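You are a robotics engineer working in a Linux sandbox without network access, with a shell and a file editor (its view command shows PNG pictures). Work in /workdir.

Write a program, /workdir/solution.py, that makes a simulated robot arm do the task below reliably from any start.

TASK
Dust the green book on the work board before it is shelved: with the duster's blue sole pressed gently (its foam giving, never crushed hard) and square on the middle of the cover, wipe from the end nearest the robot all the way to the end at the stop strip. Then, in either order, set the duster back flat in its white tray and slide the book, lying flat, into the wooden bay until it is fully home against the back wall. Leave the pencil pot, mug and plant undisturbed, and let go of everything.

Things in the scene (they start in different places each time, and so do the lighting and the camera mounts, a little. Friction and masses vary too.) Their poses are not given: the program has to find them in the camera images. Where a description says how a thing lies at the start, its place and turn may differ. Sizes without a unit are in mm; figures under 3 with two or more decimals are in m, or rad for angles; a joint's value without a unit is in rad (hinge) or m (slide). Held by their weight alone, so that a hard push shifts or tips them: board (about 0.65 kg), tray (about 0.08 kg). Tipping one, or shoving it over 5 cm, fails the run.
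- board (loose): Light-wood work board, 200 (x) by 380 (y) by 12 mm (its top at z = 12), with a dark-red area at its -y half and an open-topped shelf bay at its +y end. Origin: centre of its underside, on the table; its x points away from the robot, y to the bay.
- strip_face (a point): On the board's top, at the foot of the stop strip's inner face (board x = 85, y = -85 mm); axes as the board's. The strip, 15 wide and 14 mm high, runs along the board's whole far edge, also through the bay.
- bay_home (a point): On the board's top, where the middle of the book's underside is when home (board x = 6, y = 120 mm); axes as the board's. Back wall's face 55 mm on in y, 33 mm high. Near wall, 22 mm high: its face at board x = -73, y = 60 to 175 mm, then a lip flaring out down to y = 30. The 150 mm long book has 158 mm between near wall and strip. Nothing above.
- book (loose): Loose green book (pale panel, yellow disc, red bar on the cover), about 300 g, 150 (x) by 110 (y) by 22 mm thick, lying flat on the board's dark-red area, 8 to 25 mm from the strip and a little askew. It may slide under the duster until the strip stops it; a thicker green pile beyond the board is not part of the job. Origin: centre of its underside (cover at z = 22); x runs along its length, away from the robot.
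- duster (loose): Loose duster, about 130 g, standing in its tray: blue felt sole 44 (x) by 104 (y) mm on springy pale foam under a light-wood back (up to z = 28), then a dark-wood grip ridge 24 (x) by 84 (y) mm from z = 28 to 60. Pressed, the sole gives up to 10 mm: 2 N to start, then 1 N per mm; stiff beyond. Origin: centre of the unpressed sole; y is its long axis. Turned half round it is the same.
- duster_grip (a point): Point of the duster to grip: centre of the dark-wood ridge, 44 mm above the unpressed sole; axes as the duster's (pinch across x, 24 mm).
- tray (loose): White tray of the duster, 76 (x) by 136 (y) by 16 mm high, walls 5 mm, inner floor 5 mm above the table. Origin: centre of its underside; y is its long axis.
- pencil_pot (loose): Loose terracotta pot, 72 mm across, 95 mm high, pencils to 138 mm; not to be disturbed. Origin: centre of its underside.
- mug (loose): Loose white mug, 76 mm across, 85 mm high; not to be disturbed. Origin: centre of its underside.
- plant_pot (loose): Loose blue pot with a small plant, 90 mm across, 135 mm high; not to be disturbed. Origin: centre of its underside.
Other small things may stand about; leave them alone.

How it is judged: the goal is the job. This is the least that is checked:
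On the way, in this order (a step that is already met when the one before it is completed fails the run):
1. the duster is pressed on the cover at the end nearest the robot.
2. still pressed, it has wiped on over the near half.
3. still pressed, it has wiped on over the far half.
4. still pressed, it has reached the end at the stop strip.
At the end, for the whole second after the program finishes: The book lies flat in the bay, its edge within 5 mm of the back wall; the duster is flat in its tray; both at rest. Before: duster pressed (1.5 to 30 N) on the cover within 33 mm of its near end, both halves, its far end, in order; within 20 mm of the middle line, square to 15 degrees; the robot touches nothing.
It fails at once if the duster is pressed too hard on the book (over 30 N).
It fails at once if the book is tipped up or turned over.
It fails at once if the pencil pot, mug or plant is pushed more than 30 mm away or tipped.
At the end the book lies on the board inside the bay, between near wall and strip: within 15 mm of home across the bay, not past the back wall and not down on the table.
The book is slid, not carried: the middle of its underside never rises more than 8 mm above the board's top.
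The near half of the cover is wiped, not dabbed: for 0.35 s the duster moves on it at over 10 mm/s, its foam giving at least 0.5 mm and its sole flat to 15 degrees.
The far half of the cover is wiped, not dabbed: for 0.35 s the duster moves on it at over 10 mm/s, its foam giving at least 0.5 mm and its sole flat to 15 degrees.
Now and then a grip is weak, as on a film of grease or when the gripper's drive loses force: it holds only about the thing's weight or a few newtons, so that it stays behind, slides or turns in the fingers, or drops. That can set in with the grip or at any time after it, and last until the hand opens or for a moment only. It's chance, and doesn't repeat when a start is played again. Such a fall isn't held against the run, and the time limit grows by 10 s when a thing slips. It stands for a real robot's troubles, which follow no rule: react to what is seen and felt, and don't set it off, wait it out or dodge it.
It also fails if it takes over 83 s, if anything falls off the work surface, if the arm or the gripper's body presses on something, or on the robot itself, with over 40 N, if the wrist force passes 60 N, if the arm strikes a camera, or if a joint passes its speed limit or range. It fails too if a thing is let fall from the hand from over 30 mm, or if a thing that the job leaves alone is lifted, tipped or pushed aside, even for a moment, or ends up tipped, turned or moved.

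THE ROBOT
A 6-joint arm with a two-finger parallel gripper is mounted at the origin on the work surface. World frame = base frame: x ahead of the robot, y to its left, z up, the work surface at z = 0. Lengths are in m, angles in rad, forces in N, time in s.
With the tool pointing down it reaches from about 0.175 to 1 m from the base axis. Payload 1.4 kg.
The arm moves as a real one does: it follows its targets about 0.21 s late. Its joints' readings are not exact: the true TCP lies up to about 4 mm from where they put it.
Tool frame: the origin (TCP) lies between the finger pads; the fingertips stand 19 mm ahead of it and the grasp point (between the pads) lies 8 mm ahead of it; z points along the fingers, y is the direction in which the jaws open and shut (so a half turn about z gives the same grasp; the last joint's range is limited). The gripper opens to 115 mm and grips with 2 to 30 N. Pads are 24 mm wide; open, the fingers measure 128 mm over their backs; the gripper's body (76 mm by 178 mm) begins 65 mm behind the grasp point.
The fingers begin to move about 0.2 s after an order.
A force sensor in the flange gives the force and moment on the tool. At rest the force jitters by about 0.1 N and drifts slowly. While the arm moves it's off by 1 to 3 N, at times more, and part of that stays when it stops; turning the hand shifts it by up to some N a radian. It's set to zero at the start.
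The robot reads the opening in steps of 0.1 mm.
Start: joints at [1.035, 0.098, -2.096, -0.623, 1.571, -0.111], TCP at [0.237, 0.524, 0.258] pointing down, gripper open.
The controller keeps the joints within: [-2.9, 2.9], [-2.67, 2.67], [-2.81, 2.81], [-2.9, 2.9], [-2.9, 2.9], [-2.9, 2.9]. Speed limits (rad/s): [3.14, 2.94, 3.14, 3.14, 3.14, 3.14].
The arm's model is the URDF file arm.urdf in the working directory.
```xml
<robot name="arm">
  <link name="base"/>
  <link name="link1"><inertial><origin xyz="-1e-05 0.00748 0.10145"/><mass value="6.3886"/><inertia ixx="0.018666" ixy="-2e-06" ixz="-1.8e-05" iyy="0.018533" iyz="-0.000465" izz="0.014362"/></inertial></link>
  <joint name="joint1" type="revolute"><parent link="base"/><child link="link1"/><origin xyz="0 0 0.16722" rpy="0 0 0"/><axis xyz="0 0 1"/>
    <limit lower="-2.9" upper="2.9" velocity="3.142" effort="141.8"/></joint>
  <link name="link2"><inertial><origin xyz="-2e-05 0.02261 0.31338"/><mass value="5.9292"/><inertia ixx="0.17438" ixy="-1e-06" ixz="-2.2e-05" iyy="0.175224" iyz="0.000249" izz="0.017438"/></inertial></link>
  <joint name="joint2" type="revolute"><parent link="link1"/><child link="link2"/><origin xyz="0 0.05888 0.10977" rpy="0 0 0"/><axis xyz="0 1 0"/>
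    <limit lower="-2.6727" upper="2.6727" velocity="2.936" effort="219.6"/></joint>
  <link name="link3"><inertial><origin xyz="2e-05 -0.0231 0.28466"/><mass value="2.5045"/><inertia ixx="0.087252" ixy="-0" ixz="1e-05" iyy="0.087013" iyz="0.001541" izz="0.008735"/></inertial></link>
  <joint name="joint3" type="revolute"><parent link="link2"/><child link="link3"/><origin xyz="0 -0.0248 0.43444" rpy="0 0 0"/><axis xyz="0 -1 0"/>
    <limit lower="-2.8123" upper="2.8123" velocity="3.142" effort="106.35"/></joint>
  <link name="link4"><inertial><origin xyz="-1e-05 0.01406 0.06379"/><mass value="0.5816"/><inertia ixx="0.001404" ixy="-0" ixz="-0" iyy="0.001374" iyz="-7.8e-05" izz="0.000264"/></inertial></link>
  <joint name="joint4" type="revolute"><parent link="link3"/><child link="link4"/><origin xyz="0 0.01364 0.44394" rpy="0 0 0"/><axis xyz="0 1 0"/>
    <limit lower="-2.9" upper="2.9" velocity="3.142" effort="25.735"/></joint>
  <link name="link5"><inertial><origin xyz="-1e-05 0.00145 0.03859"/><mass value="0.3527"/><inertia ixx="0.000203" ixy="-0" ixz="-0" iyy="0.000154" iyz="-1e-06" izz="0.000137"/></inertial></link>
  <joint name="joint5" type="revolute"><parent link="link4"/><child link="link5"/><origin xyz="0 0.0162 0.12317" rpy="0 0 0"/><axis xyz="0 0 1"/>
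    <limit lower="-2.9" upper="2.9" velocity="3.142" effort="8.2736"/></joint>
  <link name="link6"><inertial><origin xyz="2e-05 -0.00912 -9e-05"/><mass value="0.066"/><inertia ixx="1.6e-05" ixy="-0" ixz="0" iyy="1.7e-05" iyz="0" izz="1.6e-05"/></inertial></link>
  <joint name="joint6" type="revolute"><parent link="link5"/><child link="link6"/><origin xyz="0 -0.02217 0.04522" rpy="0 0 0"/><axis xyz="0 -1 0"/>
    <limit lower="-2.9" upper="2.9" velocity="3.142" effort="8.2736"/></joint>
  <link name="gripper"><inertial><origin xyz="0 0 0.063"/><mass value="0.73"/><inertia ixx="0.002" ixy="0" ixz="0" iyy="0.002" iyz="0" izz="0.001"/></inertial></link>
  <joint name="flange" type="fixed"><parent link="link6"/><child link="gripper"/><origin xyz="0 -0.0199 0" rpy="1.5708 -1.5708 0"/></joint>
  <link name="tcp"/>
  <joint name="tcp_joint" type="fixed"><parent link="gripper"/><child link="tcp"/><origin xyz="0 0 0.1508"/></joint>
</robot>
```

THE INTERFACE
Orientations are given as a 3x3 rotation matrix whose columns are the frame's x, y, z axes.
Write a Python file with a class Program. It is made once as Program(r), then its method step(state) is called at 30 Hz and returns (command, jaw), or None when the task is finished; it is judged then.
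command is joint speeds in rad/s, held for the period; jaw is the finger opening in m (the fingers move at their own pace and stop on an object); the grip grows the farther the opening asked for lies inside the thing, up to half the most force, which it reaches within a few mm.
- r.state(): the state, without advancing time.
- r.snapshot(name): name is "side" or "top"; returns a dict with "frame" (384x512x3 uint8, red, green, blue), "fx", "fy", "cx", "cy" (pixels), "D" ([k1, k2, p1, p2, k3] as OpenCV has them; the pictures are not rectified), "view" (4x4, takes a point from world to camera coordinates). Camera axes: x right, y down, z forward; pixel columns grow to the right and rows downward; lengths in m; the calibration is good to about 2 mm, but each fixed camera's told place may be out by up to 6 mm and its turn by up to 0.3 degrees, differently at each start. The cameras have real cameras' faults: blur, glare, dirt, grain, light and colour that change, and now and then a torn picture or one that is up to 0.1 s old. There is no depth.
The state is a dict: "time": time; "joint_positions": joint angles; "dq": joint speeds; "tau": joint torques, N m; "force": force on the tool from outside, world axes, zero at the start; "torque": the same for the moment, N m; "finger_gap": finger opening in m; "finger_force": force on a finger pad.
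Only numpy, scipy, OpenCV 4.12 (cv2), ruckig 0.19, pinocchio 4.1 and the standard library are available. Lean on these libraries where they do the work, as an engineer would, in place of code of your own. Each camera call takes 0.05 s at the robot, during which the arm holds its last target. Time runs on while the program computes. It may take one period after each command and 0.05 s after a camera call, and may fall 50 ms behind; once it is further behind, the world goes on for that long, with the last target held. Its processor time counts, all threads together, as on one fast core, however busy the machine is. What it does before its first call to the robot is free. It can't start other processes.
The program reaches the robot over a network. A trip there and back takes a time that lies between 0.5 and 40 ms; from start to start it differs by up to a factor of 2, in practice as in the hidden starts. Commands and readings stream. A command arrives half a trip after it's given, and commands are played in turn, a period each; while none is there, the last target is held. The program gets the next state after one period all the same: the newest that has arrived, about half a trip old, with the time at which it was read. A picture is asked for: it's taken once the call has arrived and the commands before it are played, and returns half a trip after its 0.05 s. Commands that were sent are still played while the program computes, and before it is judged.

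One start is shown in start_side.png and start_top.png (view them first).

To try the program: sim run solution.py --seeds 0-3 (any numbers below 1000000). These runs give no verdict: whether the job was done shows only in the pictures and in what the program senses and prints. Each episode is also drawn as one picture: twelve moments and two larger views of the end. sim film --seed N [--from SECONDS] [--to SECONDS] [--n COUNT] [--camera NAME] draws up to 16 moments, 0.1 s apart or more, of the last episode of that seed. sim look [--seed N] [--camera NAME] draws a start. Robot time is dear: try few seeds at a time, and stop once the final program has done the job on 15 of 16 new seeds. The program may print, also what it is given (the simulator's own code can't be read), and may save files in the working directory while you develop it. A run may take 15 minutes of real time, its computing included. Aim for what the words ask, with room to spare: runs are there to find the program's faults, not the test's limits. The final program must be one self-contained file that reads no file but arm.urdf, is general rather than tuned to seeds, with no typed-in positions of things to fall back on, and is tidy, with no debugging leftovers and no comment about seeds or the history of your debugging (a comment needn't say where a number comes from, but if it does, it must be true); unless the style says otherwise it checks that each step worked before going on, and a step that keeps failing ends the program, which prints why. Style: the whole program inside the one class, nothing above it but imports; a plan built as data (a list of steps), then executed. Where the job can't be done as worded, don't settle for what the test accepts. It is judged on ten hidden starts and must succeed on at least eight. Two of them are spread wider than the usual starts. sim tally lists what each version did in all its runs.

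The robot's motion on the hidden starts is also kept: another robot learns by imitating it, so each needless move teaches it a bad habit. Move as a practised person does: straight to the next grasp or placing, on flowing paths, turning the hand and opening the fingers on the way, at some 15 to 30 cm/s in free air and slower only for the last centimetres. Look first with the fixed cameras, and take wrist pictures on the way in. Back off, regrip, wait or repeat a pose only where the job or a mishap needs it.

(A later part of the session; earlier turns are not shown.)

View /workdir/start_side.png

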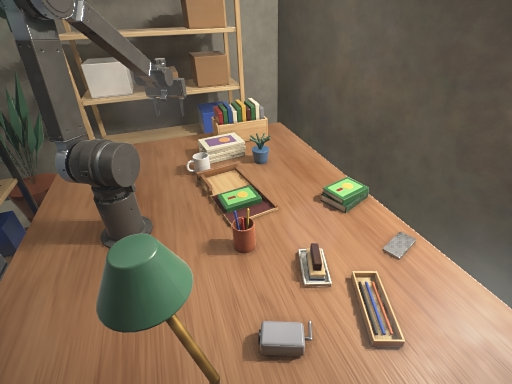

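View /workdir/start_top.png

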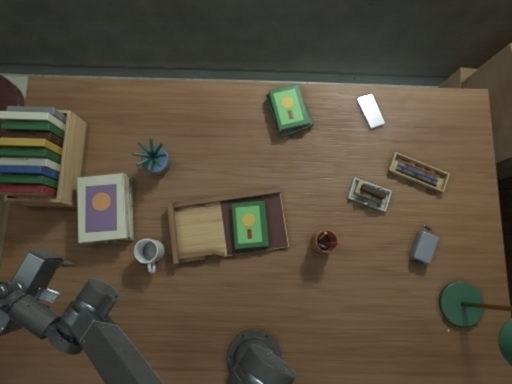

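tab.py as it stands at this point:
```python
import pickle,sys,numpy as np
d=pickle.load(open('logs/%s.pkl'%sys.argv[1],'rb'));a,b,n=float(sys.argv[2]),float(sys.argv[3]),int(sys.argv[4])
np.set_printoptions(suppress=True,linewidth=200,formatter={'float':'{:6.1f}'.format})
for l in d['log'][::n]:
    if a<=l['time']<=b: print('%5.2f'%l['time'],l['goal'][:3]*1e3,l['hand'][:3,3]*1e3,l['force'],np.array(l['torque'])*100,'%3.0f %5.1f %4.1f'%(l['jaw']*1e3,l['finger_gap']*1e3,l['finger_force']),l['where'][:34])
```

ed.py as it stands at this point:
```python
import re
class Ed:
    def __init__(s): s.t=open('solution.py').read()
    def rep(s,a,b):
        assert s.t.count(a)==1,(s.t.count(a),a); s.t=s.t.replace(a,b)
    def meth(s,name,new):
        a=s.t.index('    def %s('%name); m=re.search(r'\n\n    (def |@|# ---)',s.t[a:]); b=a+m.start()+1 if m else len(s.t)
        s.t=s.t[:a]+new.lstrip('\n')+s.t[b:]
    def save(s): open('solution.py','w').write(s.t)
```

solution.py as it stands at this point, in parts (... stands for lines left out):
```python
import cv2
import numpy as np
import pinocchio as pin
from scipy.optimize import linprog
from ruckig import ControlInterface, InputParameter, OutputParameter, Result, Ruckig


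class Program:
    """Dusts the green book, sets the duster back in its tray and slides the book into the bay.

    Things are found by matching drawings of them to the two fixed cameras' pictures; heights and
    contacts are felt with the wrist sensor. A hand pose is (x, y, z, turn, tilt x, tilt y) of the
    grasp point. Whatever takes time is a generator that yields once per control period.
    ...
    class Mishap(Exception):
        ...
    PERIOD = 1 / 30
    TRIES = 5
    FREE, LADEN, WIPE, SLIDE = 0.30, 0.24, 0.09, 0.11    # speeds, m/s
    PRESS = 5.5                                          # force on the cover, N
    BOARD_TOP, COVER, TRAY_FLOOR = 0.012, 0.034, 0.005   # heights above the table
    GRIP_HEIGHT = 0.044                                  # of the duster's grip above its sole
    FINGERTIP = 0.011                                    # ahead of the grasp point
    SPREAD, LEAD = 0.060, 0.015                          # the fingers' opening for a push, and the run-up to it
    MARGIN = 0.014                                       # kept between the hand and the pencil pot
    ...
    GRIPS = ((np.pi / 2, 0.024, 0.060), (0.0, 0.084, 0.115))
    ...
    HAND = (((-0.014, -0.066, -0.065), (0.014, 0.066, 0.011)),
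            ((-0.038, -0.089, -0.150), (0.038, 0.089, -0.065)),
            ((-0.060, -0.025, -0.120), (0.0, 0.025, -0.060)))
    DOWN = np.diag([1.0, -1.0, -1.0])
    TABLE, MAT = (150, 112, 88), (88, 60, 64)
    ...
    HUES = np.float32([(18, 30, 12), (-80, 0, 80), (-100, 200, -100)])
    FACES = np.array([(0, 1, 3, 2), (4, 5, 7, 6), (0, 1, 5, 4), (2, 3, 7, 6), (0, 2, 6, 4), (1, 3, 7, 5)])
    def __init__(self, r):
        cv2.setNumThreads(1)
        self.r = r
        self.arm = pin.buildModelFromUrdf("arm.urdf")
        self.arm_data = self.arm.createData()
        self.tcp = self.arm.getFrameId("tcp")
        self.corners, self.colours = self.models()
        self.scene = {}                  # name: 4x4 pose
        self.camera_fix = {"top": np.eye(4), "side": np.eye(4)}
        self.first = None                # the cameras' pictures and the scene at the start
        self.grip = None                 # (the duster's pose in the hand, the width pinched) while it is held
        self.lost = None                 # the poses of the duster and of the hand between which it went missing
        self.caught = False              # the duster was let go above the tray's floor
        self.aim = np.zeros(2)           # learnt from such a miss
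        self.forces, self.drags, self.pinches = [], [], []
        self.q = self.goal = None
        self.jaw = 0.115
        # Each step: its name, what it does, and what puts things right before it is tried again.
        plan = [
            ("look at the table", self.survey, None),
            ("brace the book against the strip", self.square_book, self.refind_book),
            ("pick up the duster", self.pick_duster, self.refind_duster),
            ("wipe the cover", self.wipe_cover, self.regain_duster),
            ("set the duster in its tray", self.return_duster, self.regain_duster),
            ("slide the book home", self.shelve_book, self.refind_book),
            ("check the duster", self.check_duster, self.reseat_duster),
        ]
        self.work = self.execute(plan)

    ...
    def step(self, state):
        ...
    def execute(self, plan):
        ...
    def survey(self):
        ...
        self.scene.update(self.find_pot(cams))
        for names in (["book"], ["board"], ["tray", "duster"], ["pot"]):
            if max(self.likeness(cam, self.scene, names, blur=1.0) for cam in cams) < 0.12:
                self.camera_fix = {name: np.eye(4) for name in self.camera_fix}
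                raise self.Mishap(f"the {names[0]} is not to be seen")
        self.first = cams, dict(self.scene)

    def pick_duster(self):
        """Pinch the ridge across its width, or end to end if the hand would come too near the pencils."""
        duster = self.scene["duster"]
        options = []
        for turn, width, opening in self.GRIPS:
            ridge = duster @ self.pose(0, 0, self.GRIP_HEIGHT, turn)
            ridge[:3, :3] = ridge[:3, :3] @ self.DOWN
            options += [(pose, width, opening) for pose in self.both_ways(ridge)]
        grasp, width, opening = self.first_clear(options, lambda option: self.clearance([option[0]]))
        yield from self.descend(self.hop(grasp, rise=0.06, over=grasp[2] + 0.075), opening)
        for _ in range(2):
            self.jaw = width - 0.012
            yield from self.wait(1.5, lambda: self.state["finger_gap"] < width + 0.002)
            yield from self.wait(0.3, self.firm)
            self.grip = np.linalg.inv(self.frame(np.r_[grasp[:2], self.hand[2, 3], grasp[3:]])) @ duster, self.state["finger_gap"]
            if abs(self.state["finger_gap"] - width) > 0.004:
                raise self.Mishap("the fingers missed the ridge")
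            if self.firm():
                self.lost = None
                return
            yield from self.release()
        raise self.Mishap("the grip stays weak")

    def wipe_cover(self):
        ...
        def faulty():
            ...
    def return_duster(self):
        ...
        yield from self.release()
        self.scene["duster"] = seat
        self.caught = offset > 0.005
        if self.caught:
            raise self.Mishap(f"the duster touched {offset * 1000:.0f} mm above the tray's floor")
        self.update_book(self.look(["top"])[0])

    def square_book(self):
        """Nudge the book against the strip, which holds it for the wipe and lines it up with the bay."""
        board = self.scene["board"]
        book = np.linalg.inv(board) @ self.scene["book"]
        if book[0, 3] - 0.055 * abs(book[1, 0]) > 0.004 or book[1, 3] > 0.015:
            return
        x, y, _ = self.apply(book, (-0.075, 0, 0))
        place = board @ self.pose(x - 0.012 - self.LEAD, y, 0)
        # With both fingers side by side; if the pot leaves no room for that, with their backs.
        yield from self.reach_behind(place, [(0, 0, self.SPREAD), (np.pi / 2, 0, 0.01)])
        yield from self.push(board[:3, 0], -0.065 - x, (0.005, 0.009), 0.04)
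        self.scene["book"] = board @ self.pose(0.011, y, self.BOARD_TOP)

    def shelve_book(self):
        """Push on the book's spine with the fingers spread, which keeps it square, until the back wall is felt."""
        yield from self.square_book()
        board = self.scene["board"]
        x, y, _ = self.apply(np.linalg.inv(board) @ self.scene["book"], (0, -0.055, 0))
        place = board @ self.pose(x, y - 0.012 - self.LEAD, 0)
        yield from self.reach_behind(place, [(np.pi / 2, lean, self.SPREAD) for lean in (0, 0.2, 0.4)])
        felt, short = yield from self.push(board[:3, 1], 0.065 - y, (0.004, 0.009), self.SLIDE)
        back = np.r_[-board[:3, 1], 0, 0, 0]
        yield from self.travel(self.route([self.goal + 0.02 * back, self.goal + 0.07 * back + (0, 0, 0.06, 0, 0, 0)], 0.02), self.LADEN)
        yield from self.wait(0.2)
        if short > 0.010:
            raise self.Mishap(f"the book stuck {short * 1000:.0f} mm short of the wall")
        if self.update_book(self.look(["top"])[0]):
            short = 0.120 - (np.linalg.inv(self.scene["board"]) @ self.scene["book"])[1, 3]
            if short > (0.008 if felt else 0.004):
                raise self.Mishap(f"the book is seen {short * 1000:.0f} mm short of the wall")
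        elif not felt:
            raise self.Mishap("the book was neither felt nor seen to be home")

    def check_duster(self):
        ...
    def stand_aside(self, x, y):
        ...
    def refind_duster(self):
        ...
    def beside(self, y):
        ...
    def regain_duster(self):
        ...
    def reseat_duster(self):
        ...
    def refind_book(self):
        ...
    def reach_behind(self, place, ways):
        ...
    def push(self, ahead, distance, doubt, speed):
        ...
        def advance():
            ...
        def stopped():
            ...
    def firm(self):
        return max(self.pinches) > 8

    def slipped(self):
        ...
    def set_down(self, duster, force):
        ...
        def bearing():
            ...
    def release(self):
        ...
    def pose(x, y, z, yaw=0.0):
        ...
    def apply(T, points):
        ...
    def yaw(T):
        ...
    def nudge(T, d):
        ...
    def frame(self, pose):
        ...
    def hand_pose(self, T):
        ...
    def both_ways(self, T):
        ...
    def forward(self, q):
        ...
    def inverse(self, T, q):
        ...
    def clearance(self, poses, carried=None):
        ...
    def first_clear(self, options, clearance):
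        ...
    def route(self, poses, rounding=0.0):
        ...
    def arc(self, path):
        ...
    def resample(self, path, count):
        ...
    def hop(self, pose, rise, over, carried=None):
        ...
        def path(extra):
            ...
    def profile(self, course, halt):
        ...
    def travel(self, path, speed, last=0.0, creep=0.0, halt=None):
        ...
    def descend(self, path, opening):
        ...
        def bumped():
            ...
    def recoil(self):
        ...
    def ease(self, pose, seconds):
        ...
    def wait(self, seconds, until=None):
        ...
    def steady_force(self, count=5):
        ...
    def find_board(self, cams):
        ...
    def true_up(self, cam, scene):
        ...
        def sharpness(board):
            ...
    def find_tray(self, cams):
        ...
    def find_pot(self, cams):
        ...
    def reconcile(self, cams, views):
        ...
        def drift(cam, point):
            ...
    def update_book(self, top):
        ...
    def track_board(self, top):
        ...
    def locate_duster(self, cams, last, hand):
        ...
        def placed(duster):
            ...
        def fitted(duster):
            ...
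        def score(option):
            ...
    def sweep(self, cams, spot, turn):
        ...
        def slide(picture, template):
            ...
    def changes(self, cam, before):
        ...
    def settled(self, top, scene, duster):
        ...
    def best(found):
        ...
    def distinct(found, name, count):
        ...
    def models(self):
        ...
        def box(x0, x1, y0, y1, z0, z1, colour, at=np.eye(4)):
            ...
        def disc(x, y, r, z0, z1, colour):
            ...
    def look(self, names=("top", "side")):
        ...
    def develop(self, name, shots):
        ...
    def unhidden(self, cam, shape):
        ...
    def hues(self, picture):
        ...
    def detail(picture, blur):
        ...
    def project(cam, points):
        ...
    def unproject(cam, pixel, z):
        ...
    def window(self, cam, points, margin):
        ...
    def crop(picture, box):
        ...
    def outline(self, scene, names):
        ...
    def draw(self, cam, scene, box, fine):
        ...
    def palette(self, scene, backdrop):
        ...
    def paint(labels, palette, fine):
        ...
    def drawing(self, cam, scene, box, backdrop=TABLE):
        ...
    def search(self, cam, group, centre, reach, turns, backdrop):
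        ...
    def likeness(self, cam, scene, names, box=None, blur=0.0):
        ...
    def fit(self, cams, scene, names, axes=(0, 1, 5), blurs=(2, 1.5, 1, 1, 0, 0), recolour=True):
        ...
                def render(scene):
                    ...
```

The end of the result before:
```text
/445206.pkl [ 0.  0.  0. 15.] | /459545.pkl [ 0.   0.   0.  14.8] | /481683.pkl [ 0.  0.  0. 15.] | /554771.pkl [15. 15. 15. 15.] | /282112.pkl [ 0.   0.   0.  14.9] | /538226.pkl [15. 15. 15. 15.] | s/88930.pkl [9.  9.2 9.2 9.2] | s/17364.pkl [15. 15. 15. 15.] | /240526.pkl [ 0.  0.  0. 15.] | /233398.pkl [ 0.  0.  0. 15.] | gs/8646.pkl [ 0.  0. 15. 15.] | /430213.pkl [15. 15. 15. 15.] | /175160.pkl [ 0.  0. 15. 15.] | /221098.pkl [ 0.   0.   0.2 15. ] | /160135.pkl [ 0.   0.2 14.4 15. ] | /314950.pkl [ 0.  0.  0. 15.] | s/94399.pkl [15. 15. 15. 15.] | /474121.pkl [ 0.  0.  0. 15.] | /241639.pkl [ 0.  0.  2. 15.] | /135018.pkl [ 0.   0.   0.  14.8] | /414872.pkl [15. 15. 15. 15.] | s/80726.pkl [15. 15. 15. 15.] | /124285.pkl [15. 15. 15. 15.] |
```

```bash
cd /workdir && cp oldlogs/88930.pkl logs/ && python3 tab.py 88930 6.5 17 6 | cut -c1-6,52-200
```

```text
 6.56  [   0.7   -4.2    0.8] [  -5.1    0.6    0.7]  60  60.0  0.0 pick_duster/descend/travel
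 6.76  [   0.1   -5.4   -0.1] [  -7.7    1.0    0.5]  60  60.0  0.0 pick_duster/descend/travel
 6.96  [  -1.3   -6.6    0.8] [  -8.8    1.5    1.2]  60  60.0  0.0 pick_duster/descend/travel
 7.16  [  -3.5   -6.9    0.2] [  -9.8    2.7    0.7]  60  60.0  0.0 pick_duster/descend/travel
 7.36  [  -5.2   -6.6   -0.3] [  -9.5    4.4   -0.5]  60  60.0  0.0 pick_duster/descend/travel
 7.56  [  -2.5   -8.4    1.7] [ -15.0    3.2   -1.0]  60  60.0  0.0 pick_duster/descend/travel
 7.76  [  -4.1   -6.4   -0.8] [ -11.3    5.8   -0.4]  60  60.0  0.0 pick_duster/descend/travel
 7.96  [  -5.3   -6.4    0.5] [  -9.7    6.0   -0.3]  60  60.0  0.0 pick_duster/descend/travel
 8.16  [  -4.3   -6.0    0.1] [  -9.5    6.6   -0.2]  12  60.0  0.0 pick_duster/wait
 8.36  [  -5.0   -6.5   -0.3] [ -10.8    6.5   -0.2]  12  60.0  0.0 pick_duster/wait
 8.56  [  -4.7   -6.2   -0.2] [  -9.0    6.3   -0.2]  12  37.6  0.0 pick_duster/wait
 8.76  [  -4.5   -6.4    0.5] [  -7.0    5.0    0.4]  12  24.1 14.9 wipe_cover/set_down/travel
 8.96  [  -3.8   -7.3   -3.0] [ -10.9    5.2   -1.4]  12  24.1 14.9 wipe_cover/set_down/travel
 9.16  [  -3.5   -7.5   -1.2] [ -17.4    5.4   -0.6]  12  24.1 14.9 wipe_cover/set_down/travel
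 9.36  [  -3.7   -7.5   -0.8] [ -14.0    3.6   -0.2]  12  24.1 14.9 wipe_cover/set_down/travel
 9.56  [  -5.4   -7.7   -2.6] [ -11.2    6.7   -1.3]  12  24.1  9.2 wipe_cover/set_down/travel
 9.76  [  -5.2   -8.3   -3.0] [ -11.3    7.0   -0.9]  12  24.1  9.2 wipe_cover/set_down/travel
 9.96  [  -4.5   -7.2   -1.4] [ -10.5    6.7   -1.3]  12  24.1  9.2 wipe_cover/set_down/travel
10.16  [  -5.1   -7.6   -1.1] [ -10.5    7.0   -0.8]  12  24.1  9.2 wipe_cover/set_down/travel
10.36  [  -4.9   -6.3   -1.4] [  -4.2    8.3   -0.7]  12  24.1  9.2 wipe_cover/set_down/travel
10.56  [  -5.0   -6.5   -1.5] [  -7.7    7.7   -0.4]  12  24.1  9.2 wipe_cover/set_down/travel
10.76  [  -5.4   -7.2   -1.5] [  -9.7    7.3   -1.0]  12  24.1  9.2 wipe_cover/set_down/travel
10.96  [  -4.8   -6.9   -1.2] [  -9.1    6.3    0.0]  12  24.1  9.2 wipe_cover/set_down/travel
11.16  [  -5.0   -6.5   -1.5] [ -10.1    6.7   -0.8]  12  24.1  9.2 wipe_cover/set_down/travel
11.36  [  -7.9   -7.3    4.7] [ -30.1   58.7   -0.7]  12  24.1  9.3 wipe_cover/set_down/ease
11.56  [  -7.5   -7.2    6.7] [ -30.1   51.3   -0.1]  12  24.1  9.2 wipe_cover/travel
11.76  [  -8.7   -7.1    4.5] [ -27.2   63.5   -0.5]  12  24.1  9.3 wipe_cover/travel
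11.96  [  -8.2   -6.2    4.1] [  -6.9   53.3   -0.6]  12  24.1  9.2 wipe_cover/travel
12.16  [  -8.5   -6.3    3.9] [  -4.0   55.7    0.2]  12  24.1  9.2 wipe_cover/travel
12.36  [  -7.9   -6.5    4.6] [  -5.1   55.2   -0.4]  12  24.1  9.2 wipe_cover/travel
12.56  [  -8.5   -6.2    3.4] [  -4.9   55.6   -0.5]  12  24.1  9.2 wipe_cover/travel
12.76  [  -8.1   -6.0    4.4] [  -5.1   55.7   -1.3]  12  24.1  9.2 wipe_cover/travel
12.96  [  -8.8   -6.2    4.0] [  -4.7   55.2   -1.1]  12  24.1  9.2 wipe_cover/travel
13.16  [  -7.9   -5.9    4.5] [  -3.6   54.3   -0.7]  12  24.1  9.2 return_duster/set_down/travel
13.36  [  -7.9   -5.5    4.3] [   2.5   50.1   -1.0]  12  24.1  9.2 return_duster/set_down/travel
13.56  [  -6.4   -5.9   -2.3] [  -3.0    7.1   -1.1]  12  24.1  9.2 return_duster/set_down/travel
13.76  [  -6.3   -7.0   -1.6] [  -6.4    5.8   -0.4]  12  24.1  9.2 return_duster/set_down/travel
13.96  [  -6.2   -6.4   -2.0] [  -8.8    7.0   -1.2]  12  24.1  9.2 return_duster/set_down/travel
14.16  [  -6.0   -6.1   -1.1] [  -9.4    6.7   -1.0]  12  24.1  9.2 return_duster/set_down/travel
14.36  [  -5.0   -7.1   -1.5] [  -9.0    5.5   -0.3]  12  24.1  9.2 return_duster/set_down/travel
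14.56  [  -5.3   -5.6   -0.5] [ -12.9    7.4   -0.2]  12  24.1  9.2 return_duster/set_down/travel
14.76  [  -5.4   -6.1   -1.4] [ -15.3    7.1   -0.3]  12  24.1  9.2 return_duster/set_down/travel
14.96  [  -4.9   -7.3   -1.4] [  -9.9    6.4    0.1]  12  24.1  9.2 return_duster/set_down/travel
15.16  [  -5.3   -7.1   -0.6] [ -10.0    6.1   -0.7]  12  24.1  9.2 return_duster/set_down/travel
15.36  [  -4.5   -6.6   -1.7] [  -9.7    6.6   -0.4]  12  24.1  9.2 return_duster/set_down/travel
15.56  [  -5.8   -6.0    2.6] [  -0.9   26.2   -0.3]  12  24.1  9.2 return_duster/set_down/travel
15.76  [  -5.7   -5.9    5.7] [   1.7   24.6   -0.4]  60  24.1  9.2 return_duster/release/wait
15.96  [  -3.8   -6.4    0.4] [ -10.1    4.5   -0.1]  60  24.8  0.0 return_duster/release/wait
16.36  [  -4.3   -6.6   -0.3] [  -9.8    5.6   -0.2]  60  59.8  0.0 shelve_book/reach_behind/descend/t
16.56  [  -4.4   -7.0   -0.8] [ -10.0    5.8   -0.8]  60  60.0  0.0 shelve_book/reach_behind/descend/t
16.76  [  -3.4   -8.0   -1.0] [ -17.4    5.6   -0.6]  60  60.0  0.0 shelve_book/reach_behind/descend/t
16.96  [  -4.2   -6.8   -0.5] [ -12.7    5.8   -0.7]  60  60.0  0.0 shelve_book/reach_behind/descend/t
```

```bash
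cd /workdir && cat > e.py <<'EOF'
from ed import Ed
e=Ed()
e.rep("max(self.pinches) > 8","max(self.pinches) > 6")
e.rep('''from scipy.optimize import linprog
from ruckig import ControlInterface, InputParameter, OutputParameter, Result, Ruckig
''','''from ruckig import ControlInterface, InputParameter, OutputParameter, Result, Ruckig
from scipy.optimize import linprog
''')
e.rep('''        self.q = self.goal = None
''','''        self.state = self.hand = None    # the newest state, and the grasp point's pose in it
        self.q = self.goal = None        # the joints and the hand pose last commanded
        self.halted = False              # the last motion was cut short
''')
# steps in the plan's order
a=e.t.index('    def square_book');b=e.t.index('    def shelve_book');blk=e.t[a:b];e.t=e.t[:a]+e.t[b:]
e.rep('    def pick_duster',blk+'    def pick_duster')
e.save()
EOF
python3 e.py; python3 - <<'EOF'
import re
t=open('/workdir/solution.py').read()
for n in re.findall(r'def (\w+)',t)+re.findall(r'\b([A-Z_]{3,})\b',t):
    if len(re.findall(r'\b%s\b'%n,t))<2 and not n.startswith(('TM_','INTER','MO','LINE','__')): print('once:',n)
print(max(map(len,t.split('\n'))),len(t.split('\n')),re.findall(r'dbg|seed|self\.opt\b|trail',t))
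EOF
sed -n 108,235p solution.py; sim run solution.py --seeds 200-203
```

```text
once: LUT
136 955 []

    # ---------------------------------------------------------------- the steps

    def survey(self):
        yield
        cams = self.look()
        found = {**self.find_board(cams), **self.find_tray(cams)}
        views = [dict(found), {}]
        for pair in (("board", "book"), ("tray", "duster")):
            views[0].update(self.fit(cams[:1], {n: found[n] for n in pair}, pair))
            views[1].update(self.fit(cams[1:], {n: views[0][n] for n in pair}, pair))
        self.scene = self.reconcile(cams, views)
        self.scene["board"] = self.true_up(cams[0], self.scene)
        self.scene = self.fit(cams, self.scene, ["board"], axes=(0, 1), blurs=(2, 1, 1, 0, 0))
        self.scene.update(self.find_pot(cams))
        for names in (["book"], ["board"], ["tray", "duster"], ["pot"]):
            if max(self.likeness(cam, self.scene, names, blur=1.0) for cam in cams) < 0.12:
                self.camera_fix = {name: np.eye(4) for name in self.camera_fix}
                raise self.Mishap(f"the {names[0]} is not to be seen")
        self.first = cams, dict(self.scene)

    def square_book(self):
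        """Nudge the book against the strip, which holds it for the wipe and lines it up with the bay."""
        board = self.scene["board"]
        book = np.linalg.inv(board) @ self.scene["book"]
        if book[0, 3] - 0.055 * abs(book[1, 0]) > 0.004 or book[1, 3] > 0.015:
            return
        x, y, _ = self.apply(book, (-0.075, 0, 0))
        place = board @ self.pose(x - 0.012 - self.LEAD, y, 0)
        # With both fingers side by side; if the pot leaves no room for that, with their backs.
        yield from self.reach_behind(place, [(0, 0, self.SPREAD), (np.pi / 2, 0, 0.01)])
        yield from self.push(board[:3, 0], -0.065 - x, (0.005, 0.009), 0.04)
        self.scene["book"] = board @ self.pose(0.011, y, self.BOARD_TOP)

    def pick_duster(self):
        """Pinch the ridge across its width, or end to end if the hand would come too near the pencils."""
        duster = self.scene["duster"]
        options = []
        for turn, width, opening in self.GRIPS:
            ridge = duster @ self.pose(0, 0, self.GRIP_HEIGHT, turn)
            ridge[:3, :3] = ridge[:3, :3] @ self.DOWN
            options += [(pose, width, opening) for pose in self.both_ways(ridge)]
        grasp, width, opening = self.first_clear(options, lambda option: self.clearance([option[0]]))
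        yield from self.descend(self.hop(grasp, rise=0.06, over=grasp[2] + 0.075), opening)
        for _ in range(2):
            self.jaw = width - 0.012
            yield from self.wait(1.5, lambda: self.state["finger_gap"] < width + 0.002)
            yield from self.wait(0.3, self.firm)
            self.grip = np.linalg.inv(self.frame(np.r_[grasp[:2], self.hand[2, 3], grasp[3:]])) @ duster, self.state["finger_gap"]
            if abs(self.state["finger_gap"] - width) > 0.004:
                raise self.Mishap("the fingers missed the ridge")
            if self.firm():
                self.lost = None
                return
            yield from self.release()
        raise self.Mishap("the grip stays weak")

    def wipe_cover(self):
        """One pressed stroke along the middle of the cover, the sole reaching just over each end."""
        book = self.scene["book"]
        offset, unloaded, free_drag = yield from self.set_down(book @ self.pose(-0.057, 0, 0.022), self.PRESS)
        if abs(offset) > 0.0055:
            raise self.Mishap(f"the duster has shifted in the fingers: it met the cover {offset * 1000:+.0f} mm off")
        if not self.firm():
            raise self.Mishap("the grip has grown too weak to wipe with")

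        heading, loads, drags = book[:3, 0], [], []

        def faulty():
            loads.append(self.steady_force()[2] - unloaded)
            drags.append((free_drag - self.drags[-1]) @ heading)
            let_up = len(drags) > 20 and max(drags[-4:]) < 0.6 * np.median(drags[10:-4])
            return self.slipped() or let_up or loads[-1] > self.PRESS + 5

        yield from self.wait(0.1)
        halted = yield from self.travel(self.route([self.goal + np.r_[2 * 0.057 * heading, 0, 0, 0]]), self.WIPE, halt=faulty)
        yield from self.wait(0.15)
        self.scene["duster"] = self.hand @ self.grip[0]
        if halted or self.slipped() or min(np.mean(half) for half in np.array_split(loads, 2)) < 3.2:
            raise self.Mishap("the duster did not stay evenly pressed on the cover")

    def return_duster(self):
        seat = self.pose(*self.aim, 0) @ self.scene["tray"] @ self.pose(0, 0, self.TRAY_FLOOR)
        offset, _, _ = yield from self.set_down(seat, 2.5)
        yield from self.release()
        self.scene["duster"] = seat
        self.caught = offset > 0.005
        if self.caught:
            raise self.Mishap(f"the duster touched {offset * 1000:.0f} mm above the tray's floor")
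        self.update_book(self.look(["top"])[0])

    def shelve_book(self):
        """Push on the book's spine with the fingers spread, which keeps it square, until the back wall is felt."""
        yield from self.square_book()
        board = self.scene["board"]
        x, y, _ = self.apply(np.linalg.inv(board) @ self.scene["book"], (0, -0.055, 0))
        place = board @ self.pose(x, y - 0.012 - self.LEAD, 0)
        yield from self.reach_behind(place, [(np.pi / 2, lean, self.SPREAD) for lean in (0, 0.2, 0.4)])
        felt, short = yield from self.push(board[:3, 1], 0.065 - y, (0.004, 0.009), self.SLIDE)
        back = np.r_[-board[:3, 1], 0, 0, 0]
        yield from self.travel(self.route([self.goal + 0.02 * back, self.goal + 0.07 * back + (0, 0, 0.06, 0, 0, 0)], 0.02), self.LADEN)
        yield from self.wait(0.2)
        if short > 0.010:
            raise self.Mishap(f"the book stuck {short * 1000:.0f} mm short of the wall")
        if self.update_book(self.look(["top"])[0]):
            short = 0.120 - (np.linalg.inv(self.scene["board"]) @ self.scene["book"])[1, 3]
            if short > (0.008 if felt else 0.004):
                raise self.Mishap(f"the book is seen {short * 1000:.0f} mm short of the wall")
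        elif not felt:
            raise self.Mishap("the book was neither felt nor seen to be home")

    def check_duster(self):
        """It was felt to reach the tray's floor; see that it is still there."""
        yield
        cams, pair = self.look(), ("tray", "duster")
        seen = self.fit(cams, {name: self.scene[name] for name in pair}, pair)
        T = np.linalg.inv(seen["tray"]) @ seen["duster"]
        if np.abs(T[:2, 3]).max() > 0.015 or max(self.likeness(cam, seen, ["duster"], blur=1.0) for cam in cams) < 0.3:
            raise self.Mishap("the duster is not seen in its tray")
        self.scene.update(seen)

    # ---------------------------------------------------------------- putting things right

    def stand_aside(self, x, y):
        """Let go and take the hand up and out of the cameras' way."""
        yield from self.release()
        up = np.r_[self.goal[:2], 0.2, self.goal[3:]]
        aside = self.both_ways(self.frame(np.r_[max(x, 0.4), y, 0.2, self.goal[3], 0, 0]))[0]
seed 200: ran (24.57 s, 0.84 s of it while the program computed)
  peaks (forces smoothed over 0.04 s; joint_speed as a share of its limit): {'wrist_N': 6.74, 'joint_speed': 0.31}
  printed:
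    Done at 22.9 s.
seed 201: ran (24.62 s, 0.93 s of it while the program computed)
  peaks (forces smoothed over 0.04 s; joint_speed as a share of its limit): {'wrist_N': 7.14, 'joint_speed': 0.3}
  printed:
    Done at 22.9 s.
seed 202: ran (26.11 s, 0.88 s of it while the program computed)
  peaks (forces smoothed over 0.04 s; joint_speed as a share of its limit): {'wrist_N': 5.58, 'joint_speed': 0.48}
  printed:
    Done at 24.4 s.
seed 203: ran (23.02 s, 0.92 s of it while the program computed)
  peaks (forces smoothed over 0.04 s; joint_speed as a share of its limit): {'wrist_N': 7.39, 'joint_speed': 0.38}
  printed:
    Done at 21.3 s.
seed 200 drawn, picture: /workdir/pics/film_92_200.png
seed 201 drawn, picture: /workdir/pics/film_92_201.png
seed 202 drawn, picture: /workdir/pics/film_92_202.png
seed 203 drawn, picture: /workdir/pics/film_92_203.png
4 run
```

View /workdir/pics/film_92_200.png

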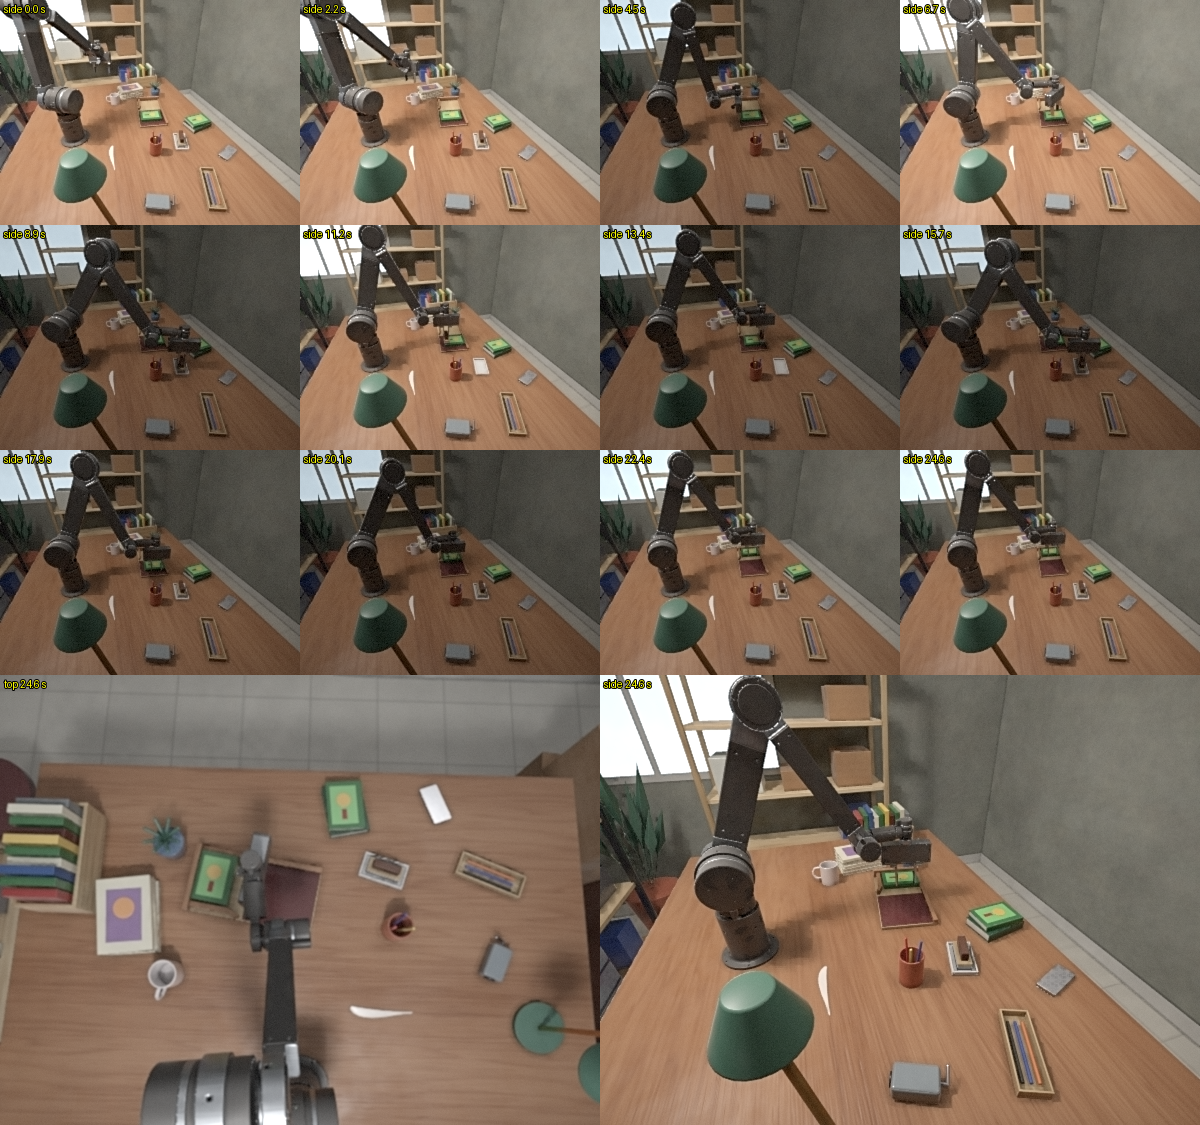

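```bash
cd /workdir && md5sum solution.py; sim run solution.py --seeds 204-209 | grep -v printed
```

```text
b94a5e880f2a49e7d6fdaff112d4fa4e  solution.py
seed 204: ran (24.35 s, 0.9 s of it while the program computed)
  peaks (forces smoothed over 0.04 s; joint_speed as a share of its limit): {'wrist_N': 6.37, 'joint_speed': 0.31}
    Done at 22.6 s.
seed 205: ran (23.38 s, 0.84 s of it while the program computed)
  peaks (forces smoothed over 0.04 s; joint_speed as a share of its limit): {'wrist_N': 6.68, 'joint_speed': 0.34}
    Done at 21.7 s.
seed 206: ran (24.65 s, 0.88 s of it while the program computed)
  peaks (forces smoothed over 0.04 s; joint_speed as a share of its limit): {'wrist_N': 6.63, 'joint_speed': 0.31}
    Done at 23.0 s.
seed 207: ran (26.54 s, 0.93 s of it while the program computed)
  peaks (forces smoothed over 0.04 s; joint_speed as a share of its limit): {'wrist_N': 5.59, 'joint_speed': 0.38}
    Done at 24.8 s.
seed 208: ran (34.24 s, 1.36 s of it while the program computed)
  peaks (forces smoothed over 0.04 s; joint_speed as a share of its limit): {'wrist_N': 6.03, 'joint_speed': 0.28}
    14.2 s, wipe the cover: the duster did not stay evenly pressed on the cover
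    Done at 32.5 s.
seed 209: ran (26.3 s, 1.1 s of it while the program computed)
  peaks (forces smoothed over 0.04 s; joint_speed as a share of its limit): {'wrist_N': 7.33, 'joint_speed': 0.41}
    Done at 24.6 s.
seed 204 drawn, picture: /workdir/pics/film_98_204.png
seed 205 drawn, picture: /workdir/pics/film_98_205.png
seed 206 drawn, picture: /workdir/pics/film_98_206.png
seed 207 drawn, picture: /workdir/pics/film_98_207.png
seed 208 drawn, picture: /workdir/pics/film_98_208.png
seed 209 drawn, picture: /workdir/pics/film_98_209.png
6 run
```

```bash
cd /workdir && sim film --seed 208 --from 11.5 --to 14.5 --n 12 --camera side; sim run solution.py --seeds 210-215 | grep -v printed
```

```text
picture: /workdir/pics/part_3_208.png
seed 210: ran (23.93 s, 0.97 s of it while the program computed)
  peaks (forces smoothed over 0.04 s; joint_speed as a share of its limit): {'wrist_N': 7.03, 'joint_speed': 0.33}
    Done at 22.2 s.
seed 211: ran (23.66 s, 0.99 s of it while the program computed)
  peaks (forces smoothed over 0.04 s; joint_speed as a share of its limit): {'wrist_N': 6.57, 'joint_speed': 0.34}
    Done at 21.9 s.
seed 212: ran (27.79 s, 1.03 s of it while the program computed)
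  peaks (forces smoothed over 0.04 s; joint_speed as a share of its limit): {'wrist_N': 6.92, 'joint_speed': 0.49}
    Done at 26.1 s.
seed 213: ran (25.62 s, 0.97 s of it while the program computed)
  peaks (forces smoothed over 0.04 s; joint_speed as a share of its limit): {'wrist_N': 6.53, 'joint_speed': 0.28}
    Done at 23.9 s.
seed 214: ran (23.97 s, 0.92 s of it while the program computed)
  peaks (forces smoothed over 0.04 s; joint_speed as a share of its limit): {'wrist_N': 6.35, 'joint_speed': 0.33}
    Done at 22.3 s.
seed 215: ran (25.46 s, 1.02 s of it while the program computed)
  peaks (forces smoothed over 0.04 s; joint_speed as a share of its limit): {'wrist_N': 5.5, 'joint_speed': 0.29}
    Done at 23.8 s.
seed 210 drawn, picture: /workdir/pics/film_104_210.png
seed 211 drawn, picture: /workdir/pics/film_104_211.png
seed 212 drawn, picture: /workdir/pics/film_104_212.png
seed 213 drawn, picture: /workdir/pics/film_104_213.png
seed 214 drawn, picture: /workdir/pics/film_104_214.png
seed 215 drawn, picture: /workdir/pics/film_104_215.png
6 run
```

```bash
cd /workdir && python3 - <<'EOF'
import cv2,glob,numpy as np
A=[]
for s in range(200,216):
    im=cv2.imread(glob.glob('pics/film_*_%d.png'%s)[0])
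    c=cv2.resize(im[675+125:675+295,150:470],None,fx=1.55,fy=1.55,interpolation=cv2.INTER_CUBIC);cv2.putText(c,str(s),(3,20),0,.7,(255,255,255),2);A.append(c)
cv2.imwrite('z.png',np.vstack([np.hstack(A[i:i+4]) for i in range(0,16,4)]))
EOF
sim tally | tail -5; md5sum solution.py
```

View /workdir/z.png

View /workdir/pics/part_3_208.png

```text
version 8, dev.py: 8 runs, on seeds 110-117; peak wrist force 8 N, highest fall 1 mm, largest shift of a thing to be left alone 0 mm
version 9, dev.py: 8 runs, on seeds 118-125; peak wrist force 7 N, highest fall 48 mm, largest shift of a thing to be left alone 1 mm
version 10, dev.py: 4 runs, on seeds 126-129; peak wrist force 35 N, highest fall 18 mm, largest shift of a thing to be left alone 0 mm
version 11, dev.py: 4 runs, on seeds 129-132; peak wrist force 32 N, highest fall 21 mm, largest shift of a thing to be left alone 0 mm
version 12, solution.py as it stands: 16 runs, on seeds 200-215; peak wrist force 7 N, highest fall 1 mm, largest shift of a thing to be left alone 0 mm
b94a5e880f2a49e7d6fdaff112d4fa4e  solution.py
```

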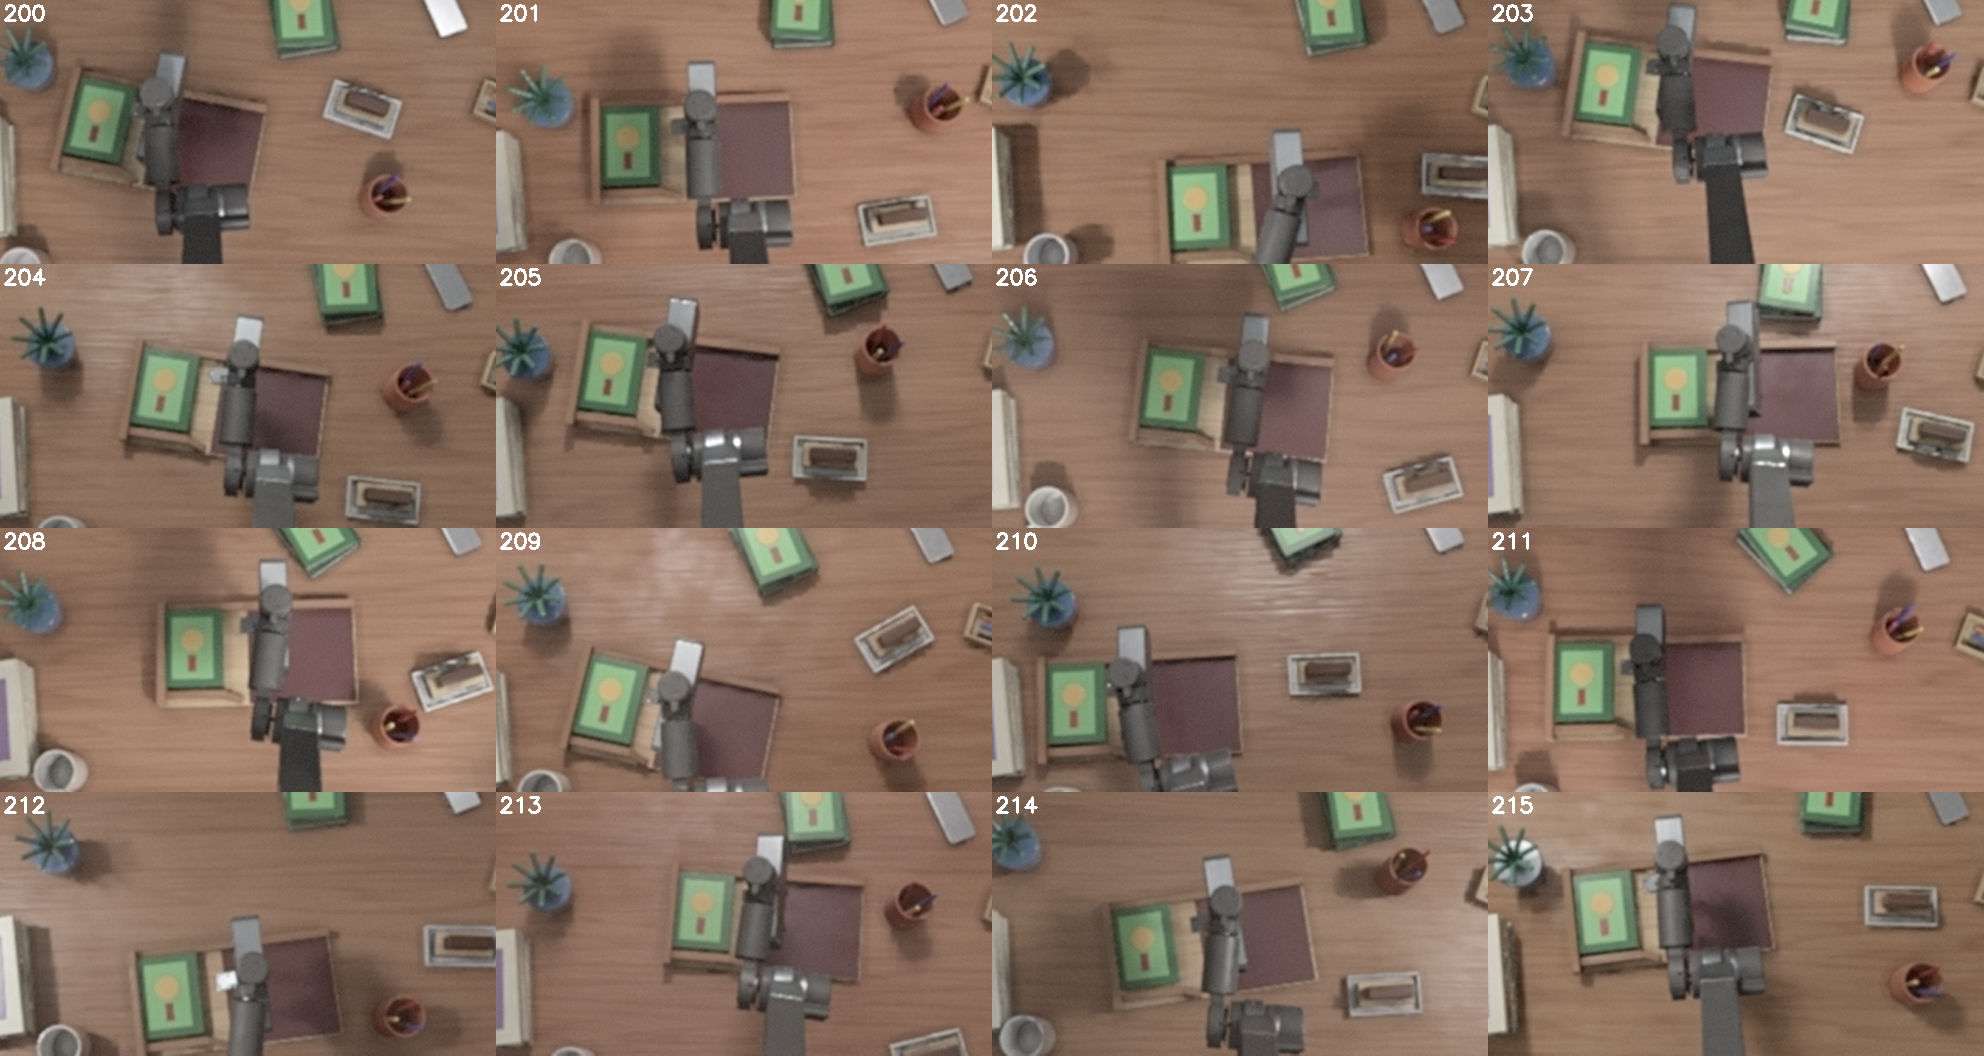

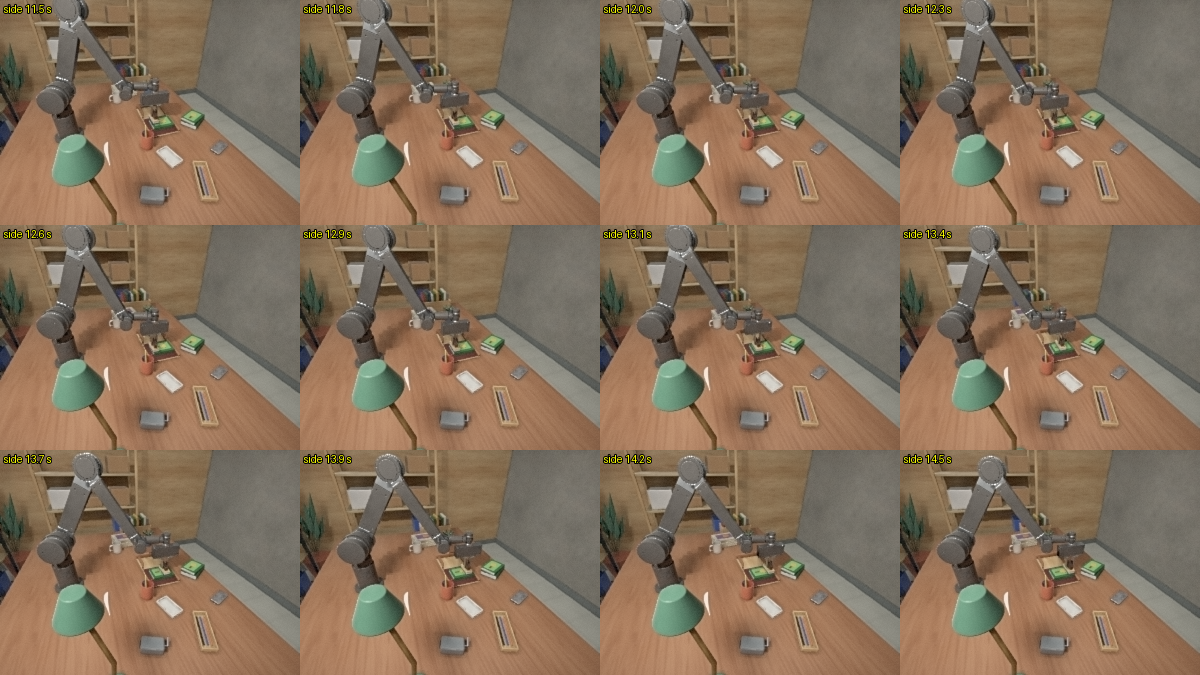

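```bash
cd /workdir && python3 - <<'EOF'
import cv2,glob,numpy as np
cv2.imwrite('z.png',np.hstack([cv2.resize(cv2.imread(glob.glob('pics/film_*_%d.png'%s)[0])[675+180:675+350,330:520],None,fx=2.5,fy=2.5,interpolation=2) for s in (202,212,213)]))
EOF
```

View /workdir/z.png

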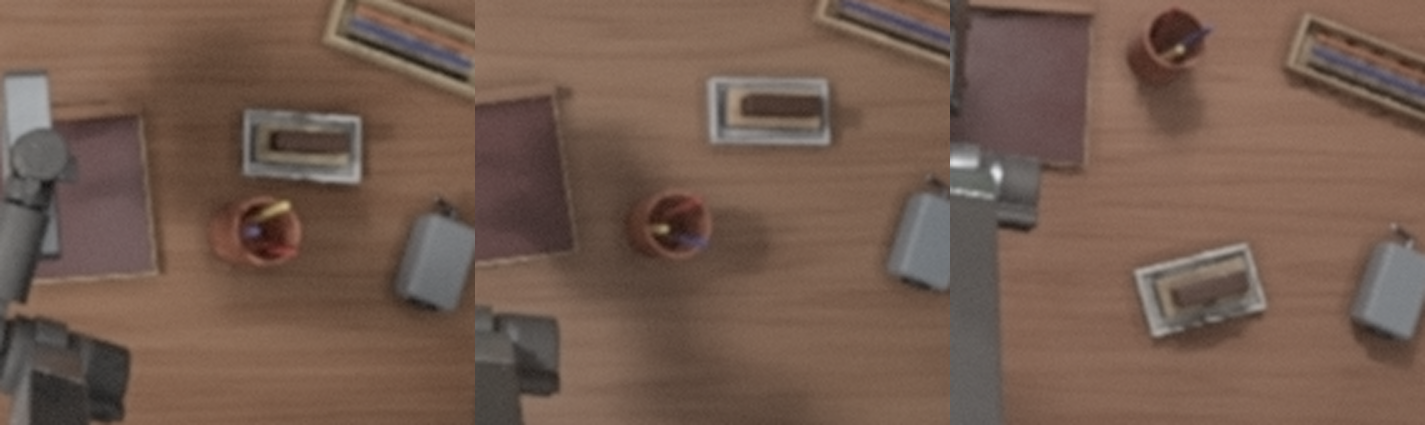

